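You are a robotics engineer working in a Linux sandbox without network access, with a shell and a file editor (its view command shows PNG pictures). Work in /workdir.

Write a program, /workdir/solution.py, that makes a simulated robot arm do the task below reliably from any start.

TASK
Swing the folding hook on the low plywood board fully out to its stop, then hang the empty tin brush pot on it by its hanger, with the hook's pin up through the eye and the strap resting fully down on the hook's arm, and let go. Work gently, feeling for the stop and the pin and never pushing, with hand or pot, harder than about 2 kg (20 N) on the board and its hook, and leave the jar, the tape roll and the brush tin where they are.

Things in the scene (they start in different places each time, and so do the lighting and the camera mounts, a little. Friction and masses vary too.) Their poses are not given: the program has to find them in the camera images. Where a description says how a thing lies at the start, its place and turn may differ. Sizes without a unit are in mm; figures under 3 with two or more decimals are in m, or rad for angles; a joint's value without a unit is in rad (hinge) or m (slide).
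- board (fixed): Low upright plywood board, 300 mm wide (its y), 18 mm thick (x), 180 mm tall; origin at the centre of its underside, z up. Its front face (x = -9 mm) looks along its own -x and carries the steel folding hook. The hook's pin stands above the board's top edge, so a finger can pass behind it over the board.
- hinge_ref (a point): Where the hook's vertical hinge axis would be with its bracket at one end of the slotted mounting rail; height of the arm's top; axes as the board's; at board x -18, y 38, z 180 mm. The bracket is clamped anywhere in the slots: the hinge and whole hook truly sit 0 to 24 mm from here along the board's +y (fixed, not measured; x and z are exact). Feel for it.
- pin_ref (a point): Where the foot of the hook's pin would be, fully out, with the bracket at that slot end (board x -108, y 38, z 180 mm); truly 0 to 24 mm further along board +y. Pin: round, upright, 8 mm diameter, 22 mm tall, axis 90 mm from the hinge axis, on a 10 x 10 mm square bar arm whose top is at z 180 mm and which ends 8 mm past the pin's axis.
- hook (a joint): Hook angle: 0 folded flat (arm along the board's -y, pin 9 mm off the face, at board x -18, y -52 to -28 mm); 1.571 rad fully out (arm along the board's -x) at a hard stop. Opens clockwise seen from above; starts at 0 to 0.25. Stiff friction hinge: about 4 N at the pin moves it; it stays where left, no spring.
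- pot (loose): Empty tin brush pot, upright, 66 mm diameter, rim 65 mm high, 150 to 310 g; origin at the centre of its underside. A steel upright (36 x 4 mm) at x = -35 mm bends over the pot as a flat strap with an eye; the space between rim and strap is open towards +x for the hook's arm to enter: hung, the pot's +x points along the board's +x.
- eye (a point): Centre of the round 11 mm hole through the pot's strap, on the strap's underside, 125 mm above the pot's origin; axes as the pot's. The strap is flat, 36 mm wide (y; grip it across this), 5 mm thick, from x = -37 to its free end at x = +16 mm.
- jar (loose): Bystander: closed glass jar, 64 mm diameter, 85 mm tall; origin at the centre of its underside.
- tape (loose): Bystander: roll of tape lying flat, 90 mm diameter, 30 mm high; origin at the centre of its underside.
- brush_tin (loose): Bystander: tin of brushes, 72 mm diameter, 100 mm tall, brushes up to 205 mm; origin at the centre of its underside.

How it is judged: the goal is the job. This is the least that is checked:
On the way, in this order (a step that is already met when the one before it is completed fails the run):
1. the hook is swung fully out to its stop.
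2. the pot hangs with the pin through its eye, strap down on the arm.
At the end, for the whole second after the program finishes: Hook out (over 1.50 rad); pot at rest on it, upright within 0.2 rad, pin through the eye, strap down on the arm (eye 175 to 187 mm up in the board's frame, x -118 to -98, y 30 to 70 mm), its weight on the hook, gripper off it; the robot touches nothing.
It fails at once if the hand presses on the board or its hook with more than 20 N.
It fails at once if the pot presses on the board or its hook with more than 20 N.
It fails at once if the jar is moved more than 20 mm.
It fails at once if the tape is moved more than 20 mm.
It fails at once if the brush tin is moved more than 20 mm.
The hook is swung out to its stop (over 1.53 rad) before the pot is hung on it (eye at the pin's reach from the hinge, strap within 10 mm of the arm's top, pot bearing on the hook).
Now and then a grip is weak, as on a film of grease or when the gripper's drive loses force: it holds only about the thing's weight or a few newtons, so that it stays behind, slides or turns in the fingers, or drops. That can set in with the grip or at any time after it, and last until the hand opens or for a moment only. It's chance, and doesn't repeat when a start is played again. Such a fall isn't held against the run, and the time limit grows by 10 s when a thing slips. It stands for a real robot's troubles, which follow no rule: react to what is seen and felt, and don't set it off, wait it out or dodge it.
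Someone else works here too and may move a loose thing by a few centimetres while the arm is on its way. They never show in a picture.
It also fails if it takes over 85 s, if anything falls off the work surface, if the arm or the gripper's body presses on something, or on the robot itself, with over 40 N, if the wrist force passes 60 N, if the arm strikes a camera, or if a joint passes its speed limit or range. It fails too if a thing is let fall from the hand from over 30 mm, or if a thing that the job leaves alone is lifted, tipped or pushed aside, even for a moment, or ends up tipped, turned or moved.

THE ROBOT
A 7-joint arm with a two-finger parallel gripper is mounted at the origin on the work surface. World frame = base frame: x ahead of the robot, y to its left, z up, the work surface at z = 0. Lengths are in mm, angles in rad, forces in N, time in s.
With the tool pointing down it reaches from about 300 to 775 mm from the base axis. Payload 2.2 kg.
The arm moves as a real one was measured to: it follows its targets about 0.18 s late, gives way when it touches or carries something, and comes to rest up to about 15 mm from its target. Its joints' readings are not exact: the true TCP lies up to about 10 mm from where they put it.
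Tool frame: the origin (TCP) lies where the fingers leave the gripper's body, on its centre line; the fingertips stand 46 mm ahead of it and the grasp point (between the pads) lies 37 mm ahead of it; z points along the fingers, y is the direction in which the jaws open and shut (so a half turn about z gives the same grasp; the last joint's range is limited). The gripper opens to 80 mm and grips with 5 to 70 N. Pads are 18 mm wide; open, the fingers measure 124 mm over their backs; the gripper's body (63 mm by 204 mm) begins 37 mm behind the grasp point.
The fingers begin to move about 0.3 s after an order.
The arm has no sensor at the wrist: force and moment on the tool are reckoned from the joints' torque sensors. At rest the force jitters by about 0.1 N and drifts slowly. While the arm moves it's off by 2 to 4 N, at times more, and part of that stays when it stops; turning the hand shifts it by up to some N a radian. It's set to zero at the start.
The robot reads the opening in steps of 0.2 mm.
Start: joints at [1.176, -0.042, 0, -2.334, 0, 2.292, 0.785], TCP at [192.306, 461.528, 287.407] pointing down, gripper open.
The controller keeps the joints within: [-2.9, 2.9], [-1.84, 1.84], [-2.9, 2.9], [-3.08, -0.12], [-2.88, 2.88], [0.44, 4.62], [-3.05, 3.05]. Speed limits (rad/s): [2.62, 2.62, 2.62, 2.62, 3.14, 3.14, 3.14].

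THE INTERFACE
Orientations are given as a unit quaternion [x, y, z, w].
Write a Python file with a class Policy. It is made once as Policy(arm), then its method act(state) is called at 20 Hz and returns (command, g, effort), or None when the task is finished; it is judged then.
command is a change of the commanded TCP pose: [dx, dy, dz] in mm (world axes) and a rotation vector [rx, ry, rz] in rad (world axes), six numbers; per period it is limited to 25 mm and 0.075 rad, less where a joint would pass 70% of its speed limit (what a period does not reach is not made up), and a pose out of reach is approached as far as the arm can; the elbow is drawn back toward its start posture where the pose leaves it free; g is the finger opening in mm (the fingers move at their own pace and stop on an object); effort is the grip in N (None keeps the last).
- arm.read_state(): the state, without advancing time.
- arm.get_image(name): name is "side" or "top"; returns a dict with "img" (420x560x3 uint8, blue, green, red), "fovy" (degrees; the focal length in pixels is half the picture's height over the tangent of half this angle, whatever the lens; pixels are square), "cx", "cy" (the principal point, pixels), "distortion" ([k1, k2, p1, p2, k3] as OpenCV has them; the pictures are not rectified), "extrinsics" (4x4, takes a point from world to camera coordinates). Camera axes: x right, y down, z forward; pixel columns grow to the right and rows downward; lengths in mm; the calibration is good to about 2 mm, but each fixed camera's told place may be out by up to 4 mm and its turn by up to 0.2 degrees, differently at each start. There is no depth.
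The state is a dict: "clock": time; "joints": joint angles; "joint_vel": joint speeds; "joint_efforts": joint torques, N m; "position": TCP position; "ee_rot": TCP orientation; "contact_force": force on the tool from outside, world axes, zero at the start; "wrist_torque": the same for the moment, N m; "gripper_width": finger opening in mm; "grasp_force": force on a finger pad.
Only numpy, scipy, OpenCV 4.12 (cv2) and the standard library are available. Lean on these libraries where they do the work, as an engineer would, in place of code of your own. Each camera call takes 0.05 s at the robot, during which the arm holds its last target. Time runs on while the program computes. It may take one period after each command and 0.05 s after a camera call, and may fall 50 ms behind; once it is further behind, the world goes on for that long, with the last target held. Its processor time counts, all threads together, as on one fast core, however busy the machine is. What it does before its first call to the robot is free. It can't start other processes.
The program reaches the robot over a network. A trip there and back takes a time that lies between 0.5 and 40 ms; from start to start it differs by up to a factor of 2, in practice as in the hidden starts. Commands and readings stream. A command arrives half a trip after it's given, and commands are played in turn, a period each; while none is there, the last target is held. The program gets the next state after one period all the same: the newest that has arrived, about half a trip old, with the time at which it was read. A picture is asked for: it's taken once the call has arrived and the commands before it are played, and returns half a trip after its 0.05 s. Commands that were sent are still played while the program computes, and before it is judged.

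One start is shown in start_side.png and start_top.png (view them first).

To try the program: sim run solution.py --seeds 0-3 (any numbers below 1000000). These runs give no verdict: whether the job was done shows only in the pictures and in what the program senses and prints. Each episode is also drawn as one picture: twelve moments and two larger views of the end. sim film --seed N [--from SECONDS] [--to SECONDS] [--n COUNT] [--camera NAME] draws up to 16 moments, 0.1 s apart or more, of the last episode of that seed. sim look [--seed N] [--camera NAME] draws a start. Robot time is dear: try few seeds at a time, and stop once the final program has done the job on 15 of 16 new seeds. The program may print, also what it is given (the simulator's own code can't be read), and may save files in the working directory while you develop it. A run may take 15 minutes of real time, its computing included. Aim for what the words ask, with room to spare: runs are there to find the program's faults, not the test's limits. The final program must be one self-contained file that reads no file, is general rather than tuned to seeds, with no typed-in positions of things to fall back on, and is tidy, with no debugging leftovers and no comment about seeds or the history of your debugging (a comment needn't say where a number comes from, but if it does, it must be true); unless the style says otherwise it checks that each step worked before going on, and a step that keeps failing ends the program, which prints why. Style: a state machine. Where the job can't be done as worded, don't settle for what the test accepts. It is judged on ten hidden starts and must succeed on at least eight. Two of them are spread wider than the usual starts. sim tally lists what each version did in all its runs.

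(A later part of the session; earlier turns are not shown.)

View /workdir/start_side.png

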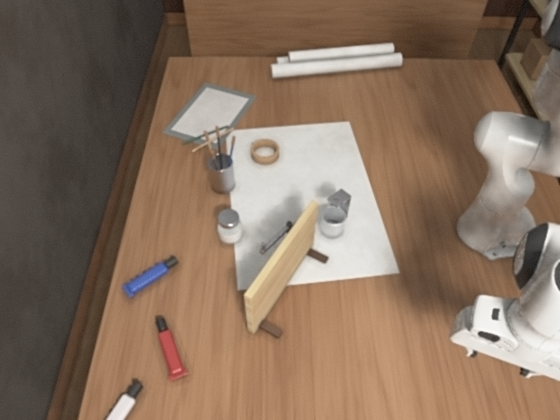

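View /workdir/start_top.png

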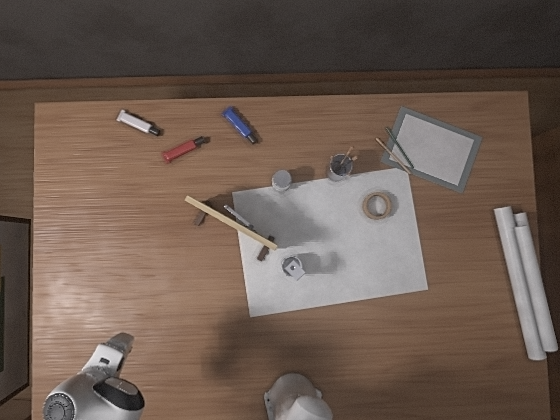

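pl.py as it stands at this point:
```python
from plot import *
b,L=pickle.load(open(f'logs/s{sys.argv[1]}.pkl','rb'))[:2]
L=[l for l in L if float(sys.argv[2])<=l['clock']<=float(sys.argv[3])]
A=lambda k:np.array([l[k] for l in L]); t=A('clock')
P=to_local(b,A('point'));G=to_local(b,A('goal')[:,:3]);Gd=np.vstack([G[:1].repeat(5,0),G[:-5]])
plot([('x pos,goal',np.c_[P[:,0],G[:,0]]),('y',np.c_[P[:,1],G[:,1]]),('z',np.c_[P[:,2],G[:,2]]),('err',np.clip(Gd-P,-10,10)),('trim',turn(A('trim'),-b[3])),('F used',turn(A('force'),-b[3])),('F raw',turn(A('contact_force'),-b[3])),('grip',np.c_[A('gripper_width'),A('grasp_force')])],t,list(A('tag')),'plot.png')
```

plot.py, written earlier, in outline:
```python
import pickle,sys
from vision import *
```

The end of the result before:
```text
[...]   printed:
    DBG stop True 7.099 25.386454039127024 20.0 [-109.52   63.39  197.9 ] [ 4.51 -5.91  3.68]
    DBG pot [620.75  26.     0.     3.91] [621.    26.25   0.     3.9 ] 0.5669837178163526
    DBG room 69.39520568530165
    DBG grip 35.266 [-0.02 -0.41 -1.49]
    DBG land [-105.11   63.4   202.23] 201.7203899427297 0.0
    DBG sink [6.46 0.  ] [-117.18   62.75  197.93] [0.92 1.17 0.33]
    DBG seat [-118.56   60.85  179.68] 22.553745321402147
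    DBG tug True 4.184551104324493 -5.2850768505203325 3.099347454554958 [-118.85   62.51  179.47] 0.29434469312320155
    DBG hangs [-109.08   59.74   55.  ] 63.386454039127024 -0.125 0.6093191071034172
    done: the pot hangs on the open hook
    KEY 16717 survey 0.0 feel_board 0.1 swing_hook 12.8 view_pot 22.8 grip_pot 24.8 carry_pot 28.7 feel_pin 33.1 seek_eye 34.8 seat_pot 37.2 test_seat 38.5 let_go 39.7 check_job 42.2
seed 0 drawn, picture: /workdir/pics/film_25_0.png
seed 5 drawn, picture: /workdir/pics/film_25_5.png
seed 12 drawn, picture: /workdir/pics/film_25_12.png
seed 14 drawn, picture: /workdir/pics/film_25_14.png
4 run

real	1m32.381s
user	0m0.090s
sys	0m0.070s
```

```bash
cd /workdir; python3 pl.py 12 12 25; mv plot.png p1.png;python3 pl.py 5 27 36; mv plot.png p2.png; python3 pl.py 12 36 46
```

View /workdir/plot.png

View /workdir/p1.png

View /workdir/p2.png

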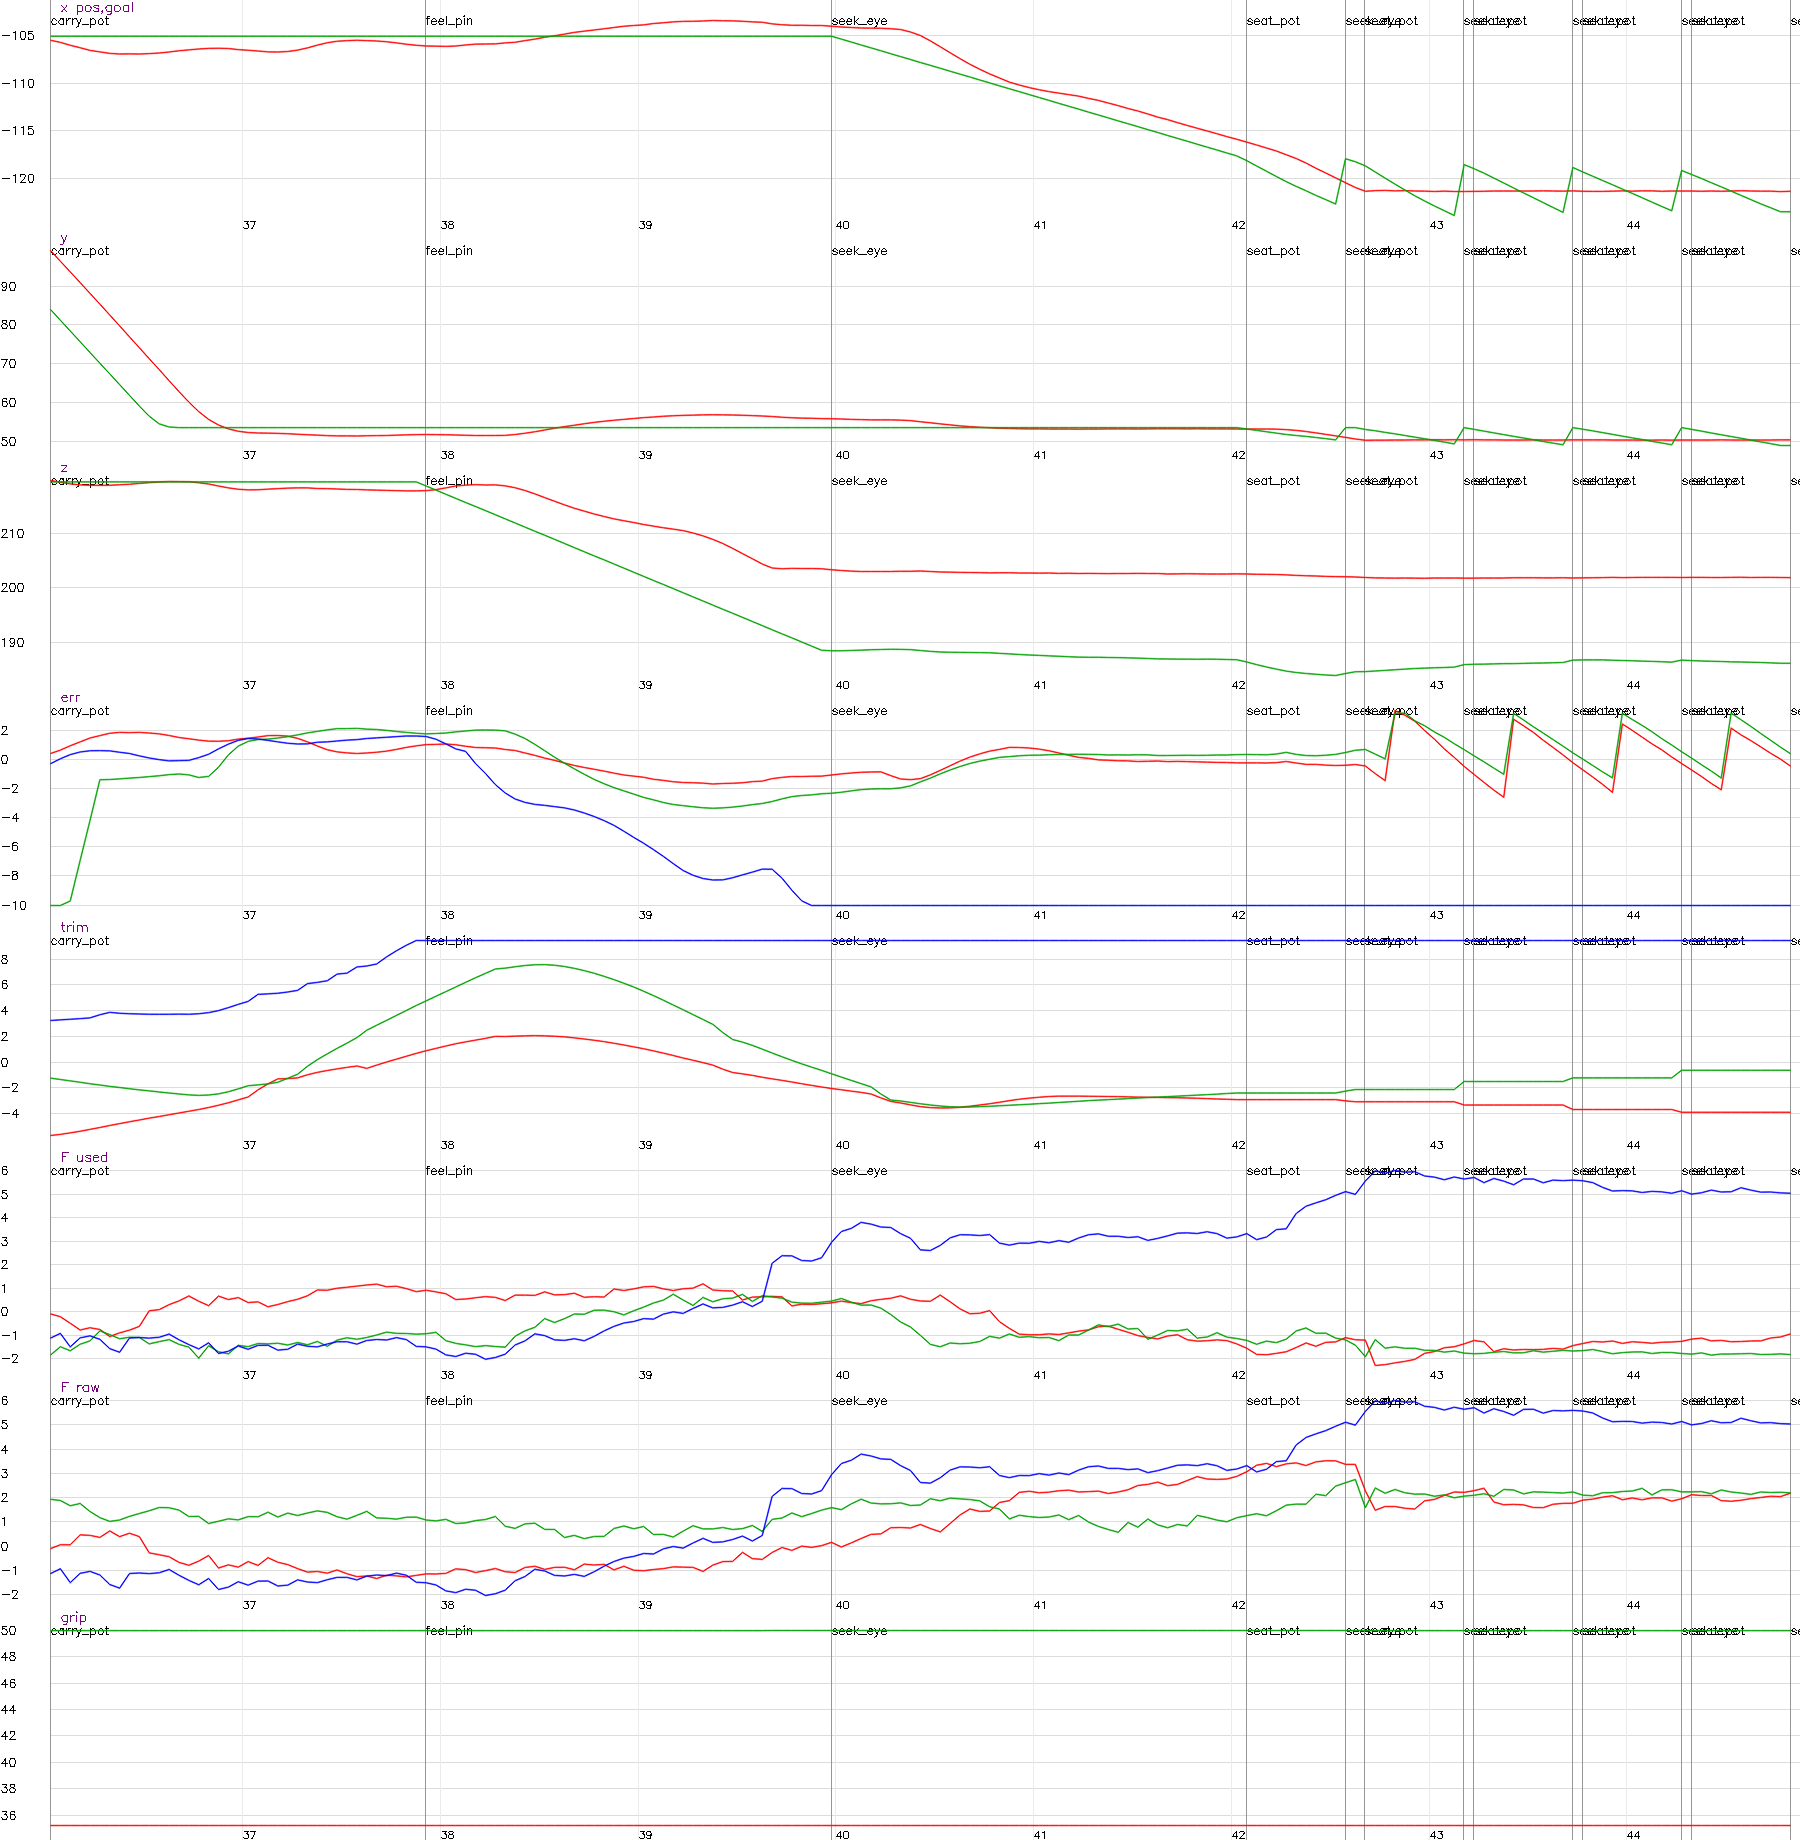

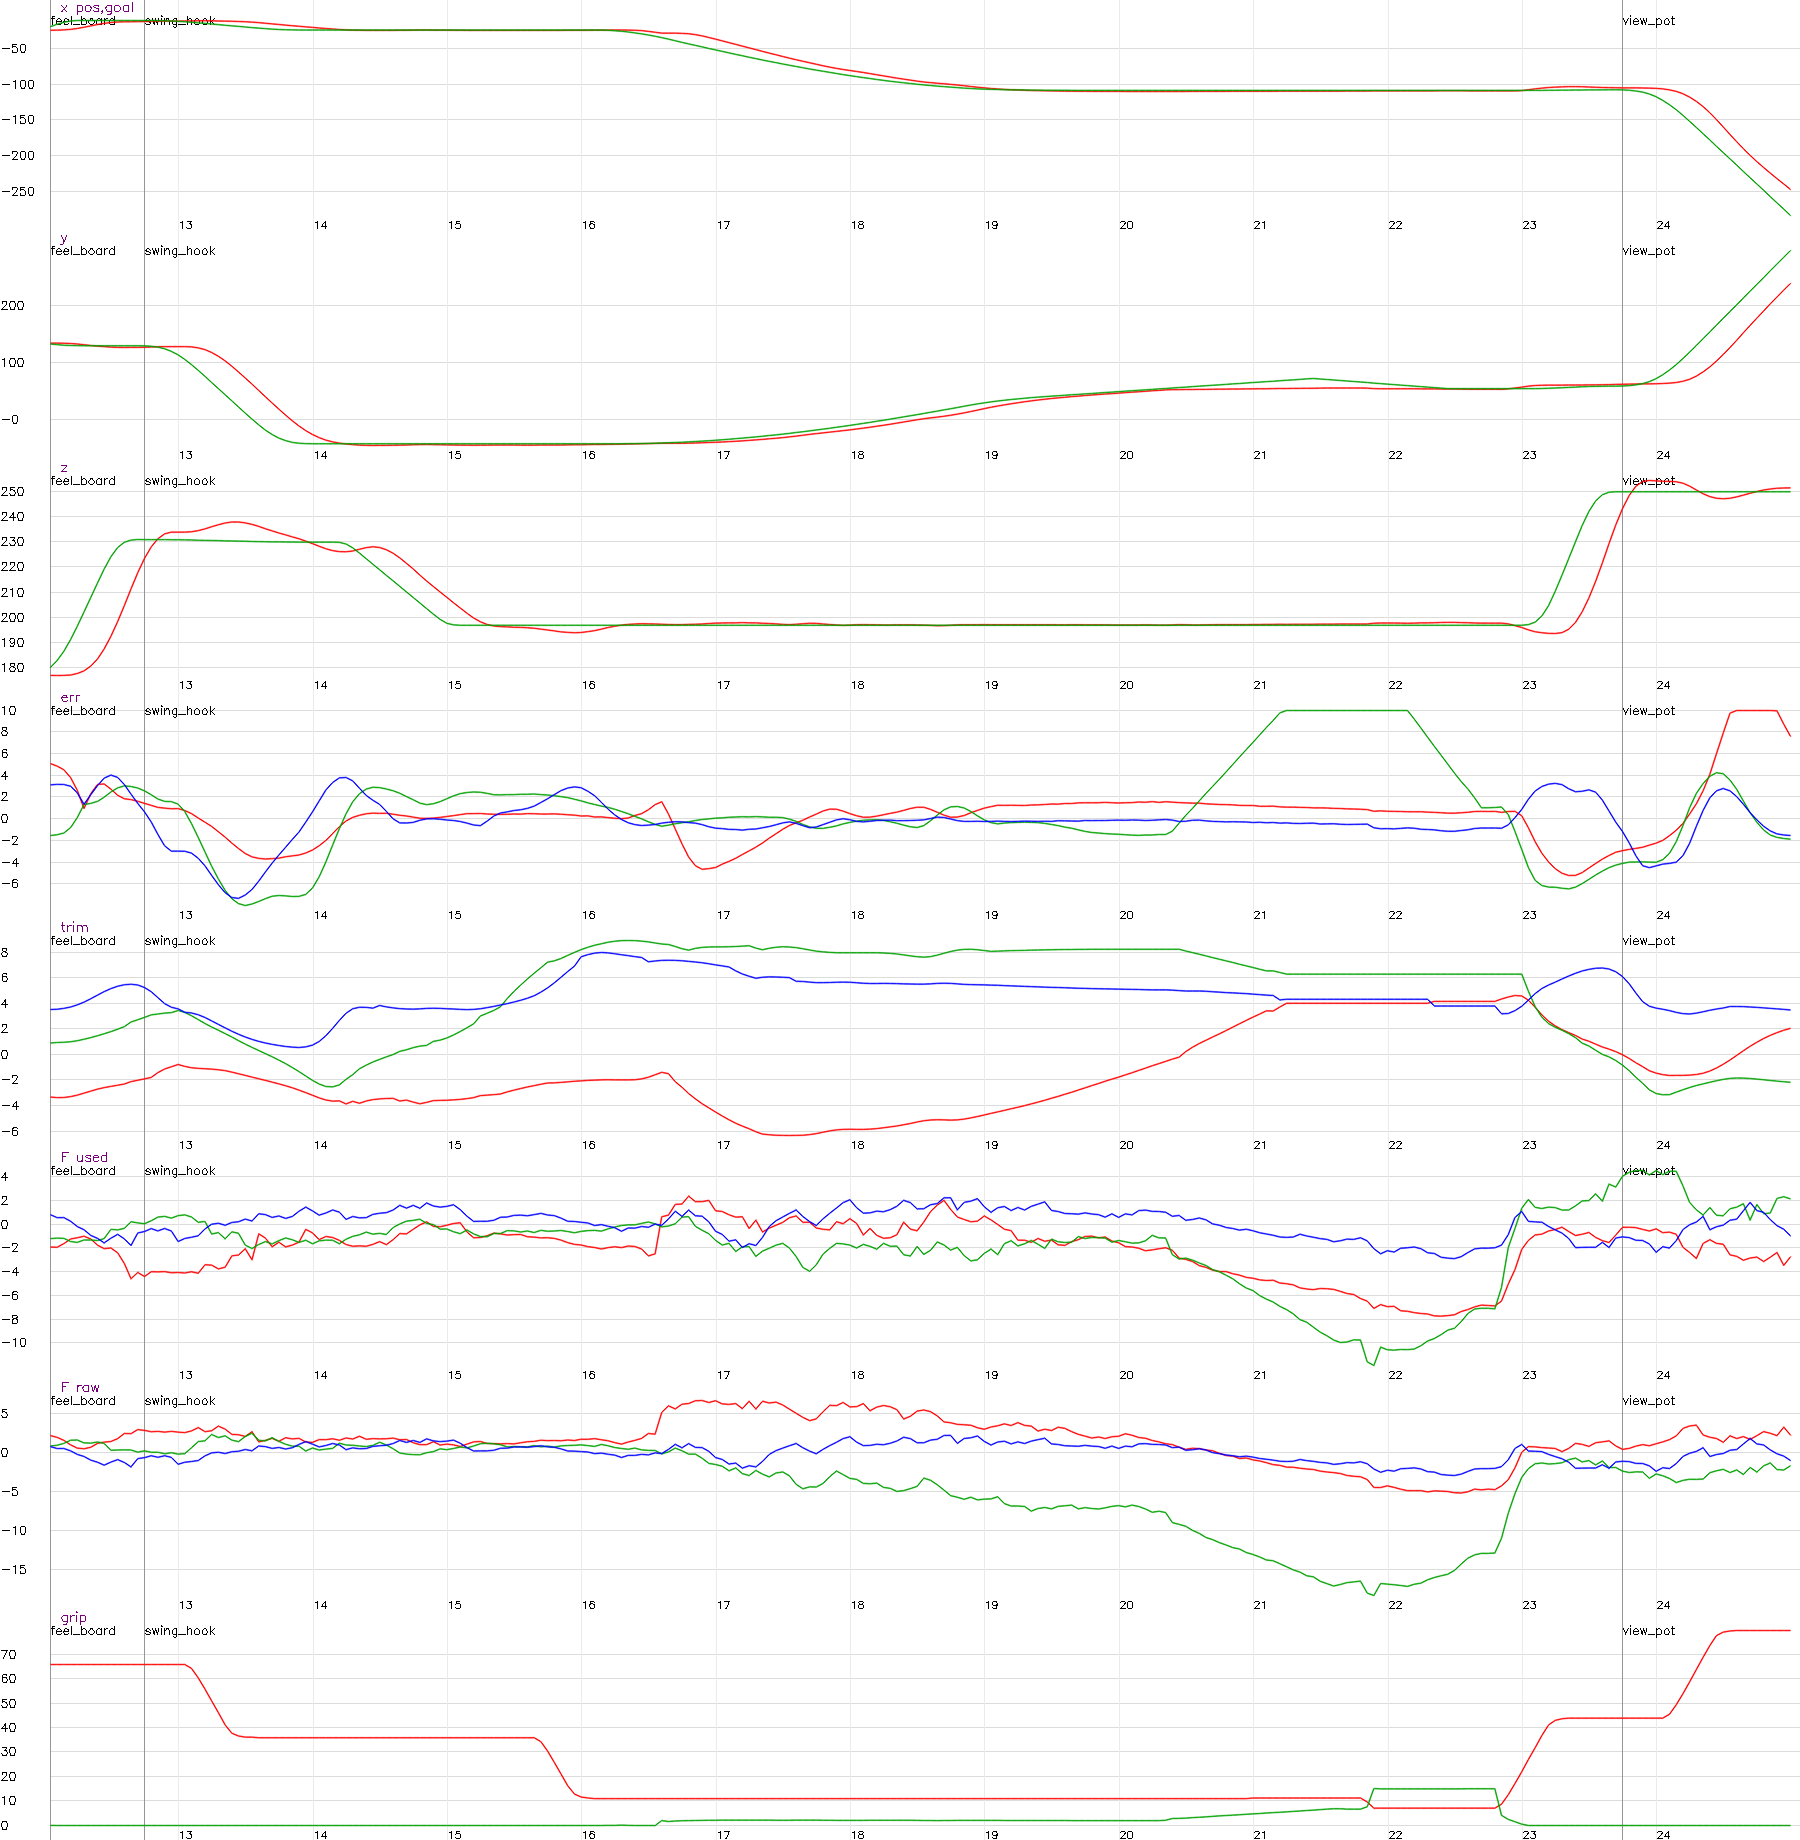

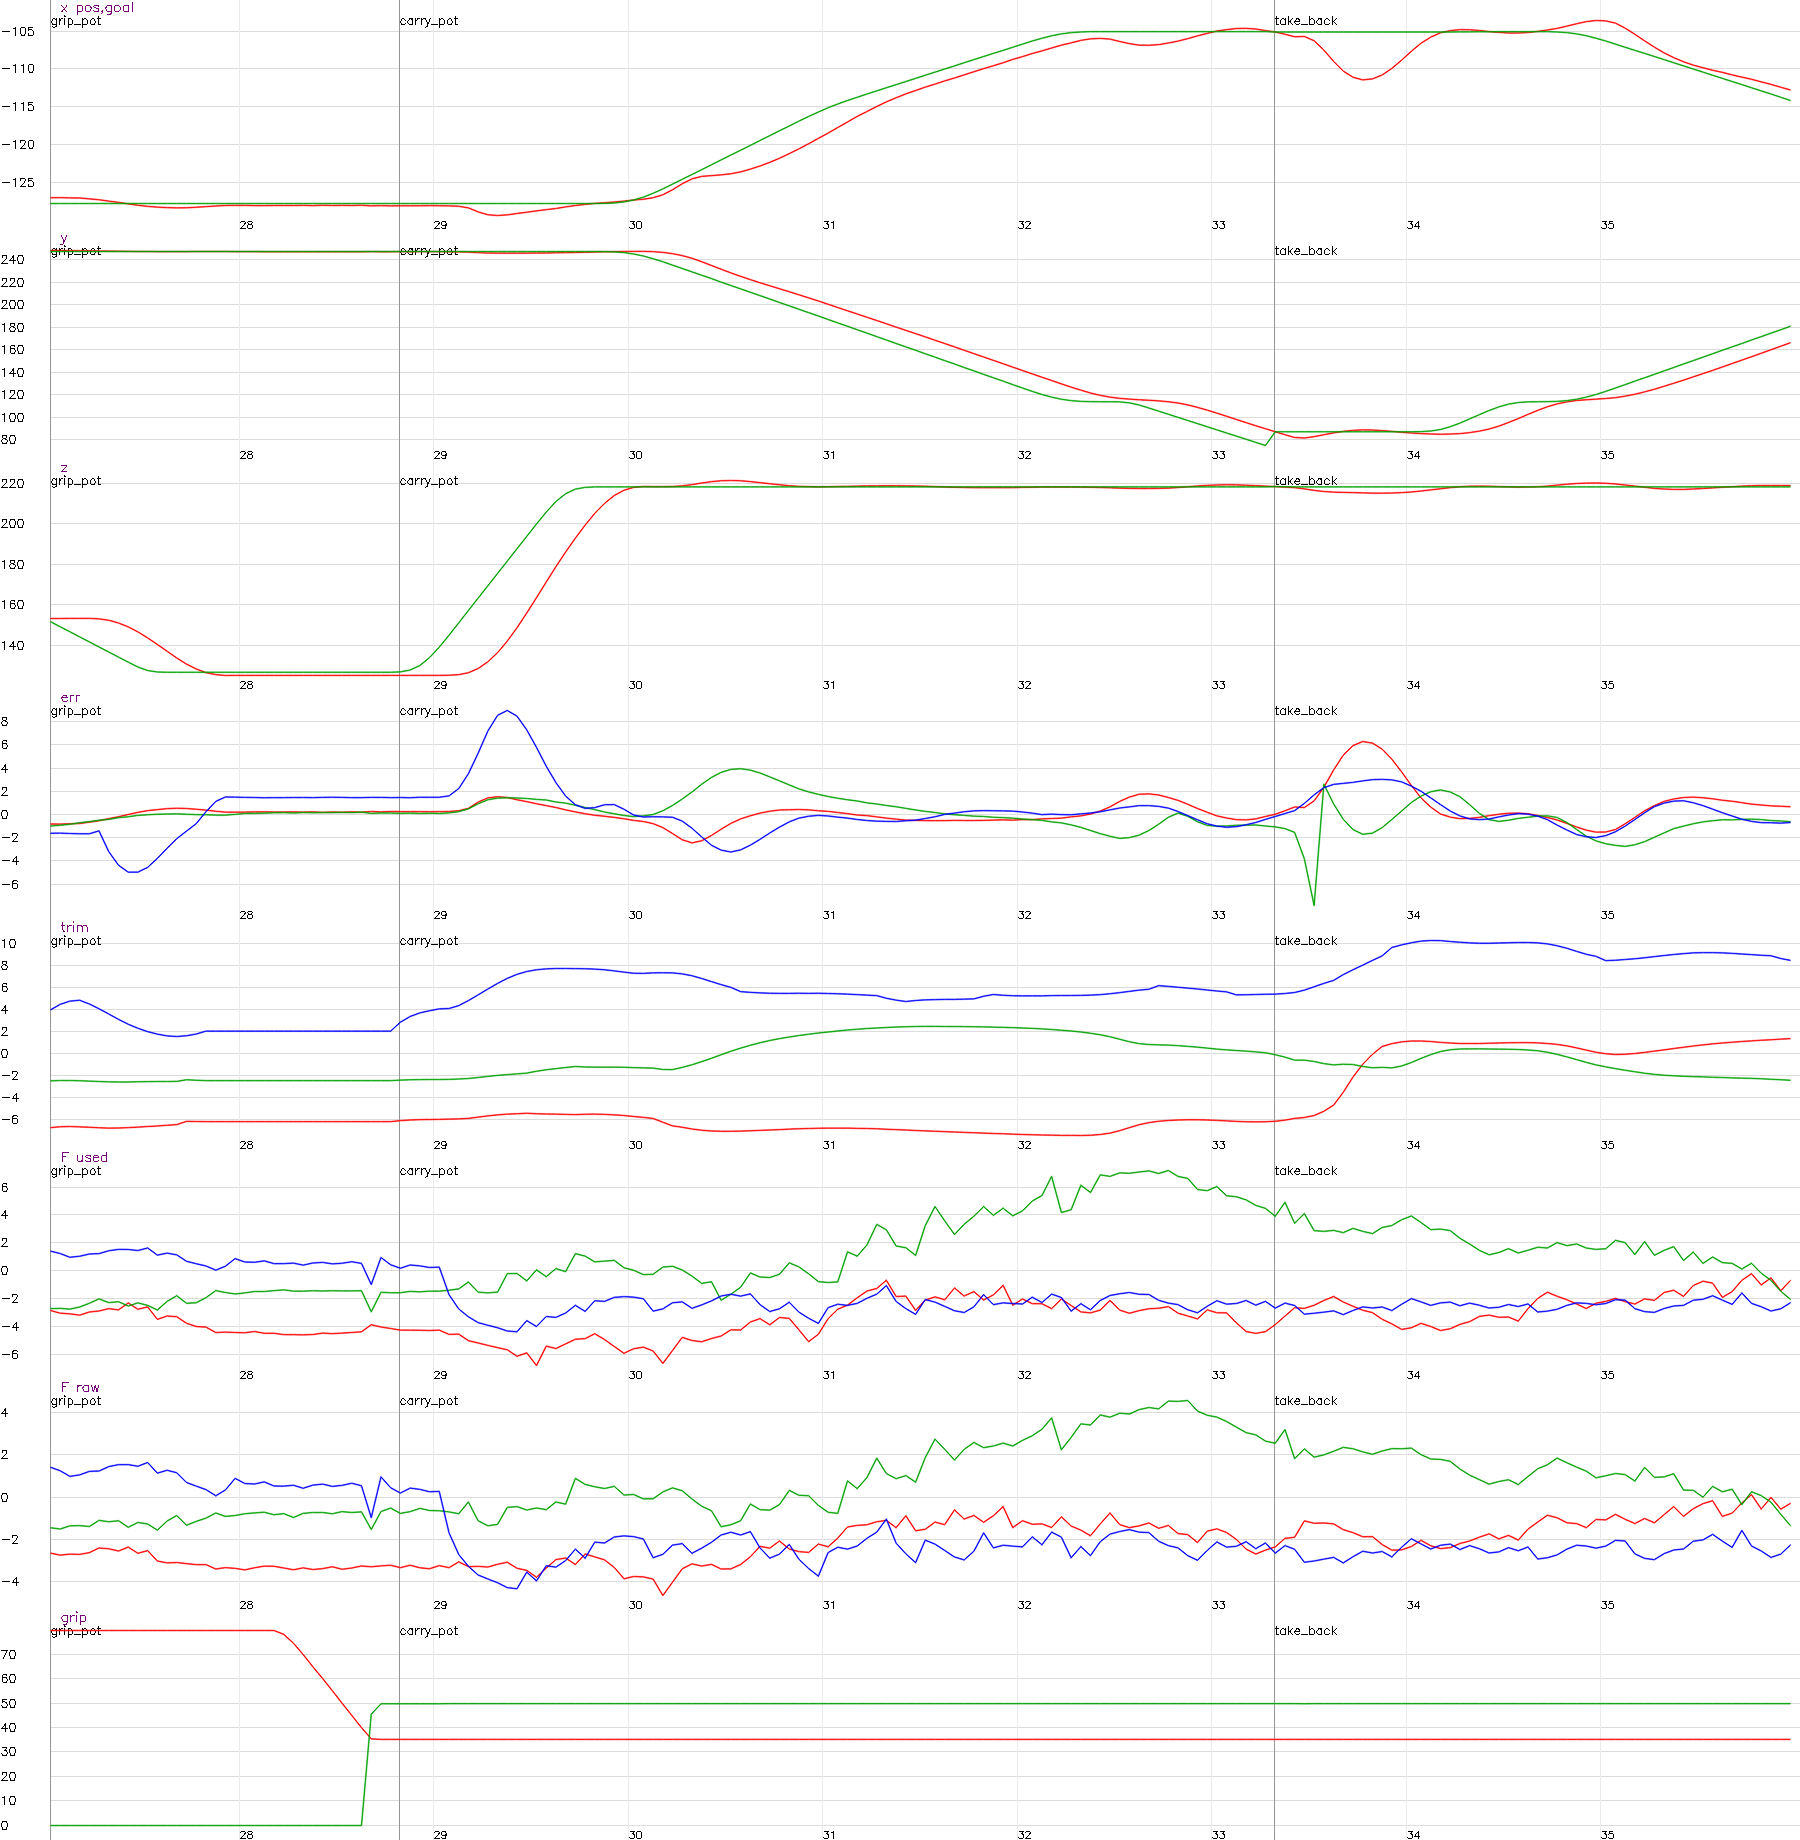

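```bash
cd /workdir; cat > noise.py <<'E'
from plot import *
np.set_printoptions(precision=2,suppress=True)
ser=[]
for s in (0,3,5,12,14):
    b,L=pickle.load(open(f'logs/s{s}.pkl','rb'))[:2]
    A=lambda k:np.array([l[k] for l in L]); t=A('clock');F=A('contact_force');M=A('force');tag=A('tag');g=A('grasp_force')
    ok=(g<.01)|np.isin(tag,['carry_pot','take_back'])
    n=15;ok2=np.convolve(~ok,np.ones(n+1),'valid')==0
    slow=np.linalg.norm(A('point')[n:]-A('point')[:-n],axis=1)<25
    dF=(F[n:]-F[:-n])[ok2&slow];dM=(M[n:]-M[:-n])[ok2&slow]
    print(s,'raw',dF.std(0),np.abs(dF).max(0),'mom',dM.std(0)[:2],np.abs(dM).max(0)[:2],'avg',((dF+dM)/2).std(0)[:2],'abs',np.abs(F[ok]).max(0),np.abs(M[ok]).max(0))
    m=t<24
    if s in(12,5,0):
        ser+=[(f'{s} 2*pad, |F|',np.c_[np.minimum(2*g,20),np.linalg.norm(F,axis=1)][:440]),('F',turn(F,-b[3])[:440])];tt=t[:440];tg=list(tag[:440])
plot(ser,tt,tg,'plot.png')
E
python3 noise.py
```

View /workdir/plot.png

```text
0 raw [0.86 0.86 0.88] [2.33 2.39 2.7 ] mom [0.72 0.74] [2.01 2.28] avg [0.79 0.79] abs [ 5.3  10.25  5.29] [4.6  8.26 5.29]
3 raw [0.58 0.66 0.84] [1.34 1.77 3.22] mom [0.24 0.23] [0.67 0.56] avg [0.39 0.44] abs [2.61 3.49 5.72] [1.07 1.4  5.72]
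5 raw [0.69 0.74 1.19] [1.84 2.24 9.48] mom [1.05 1.2 ] [3.25 3.29] avg [0.83 0.93] abs [4.97 4.57 7.23] [7.53 7.63 7.23]
12 raw [0.73 0.72 0.71] [1.65 1.87 2.  ] mom [0.93 1.05] [2.17 2.99] avg [0.22 0.38] abs [3.84 4.91 3.68] [4.4  4.1  3.68]
14 raw [0.85 0.73 0.91] [3.47 1.97 2.47] mom [0.39 0.33] [1.11 1.08] avg [0.36 0.34] abs [2.8  3.11 4.99] [1.29 1.66 4.99]
```

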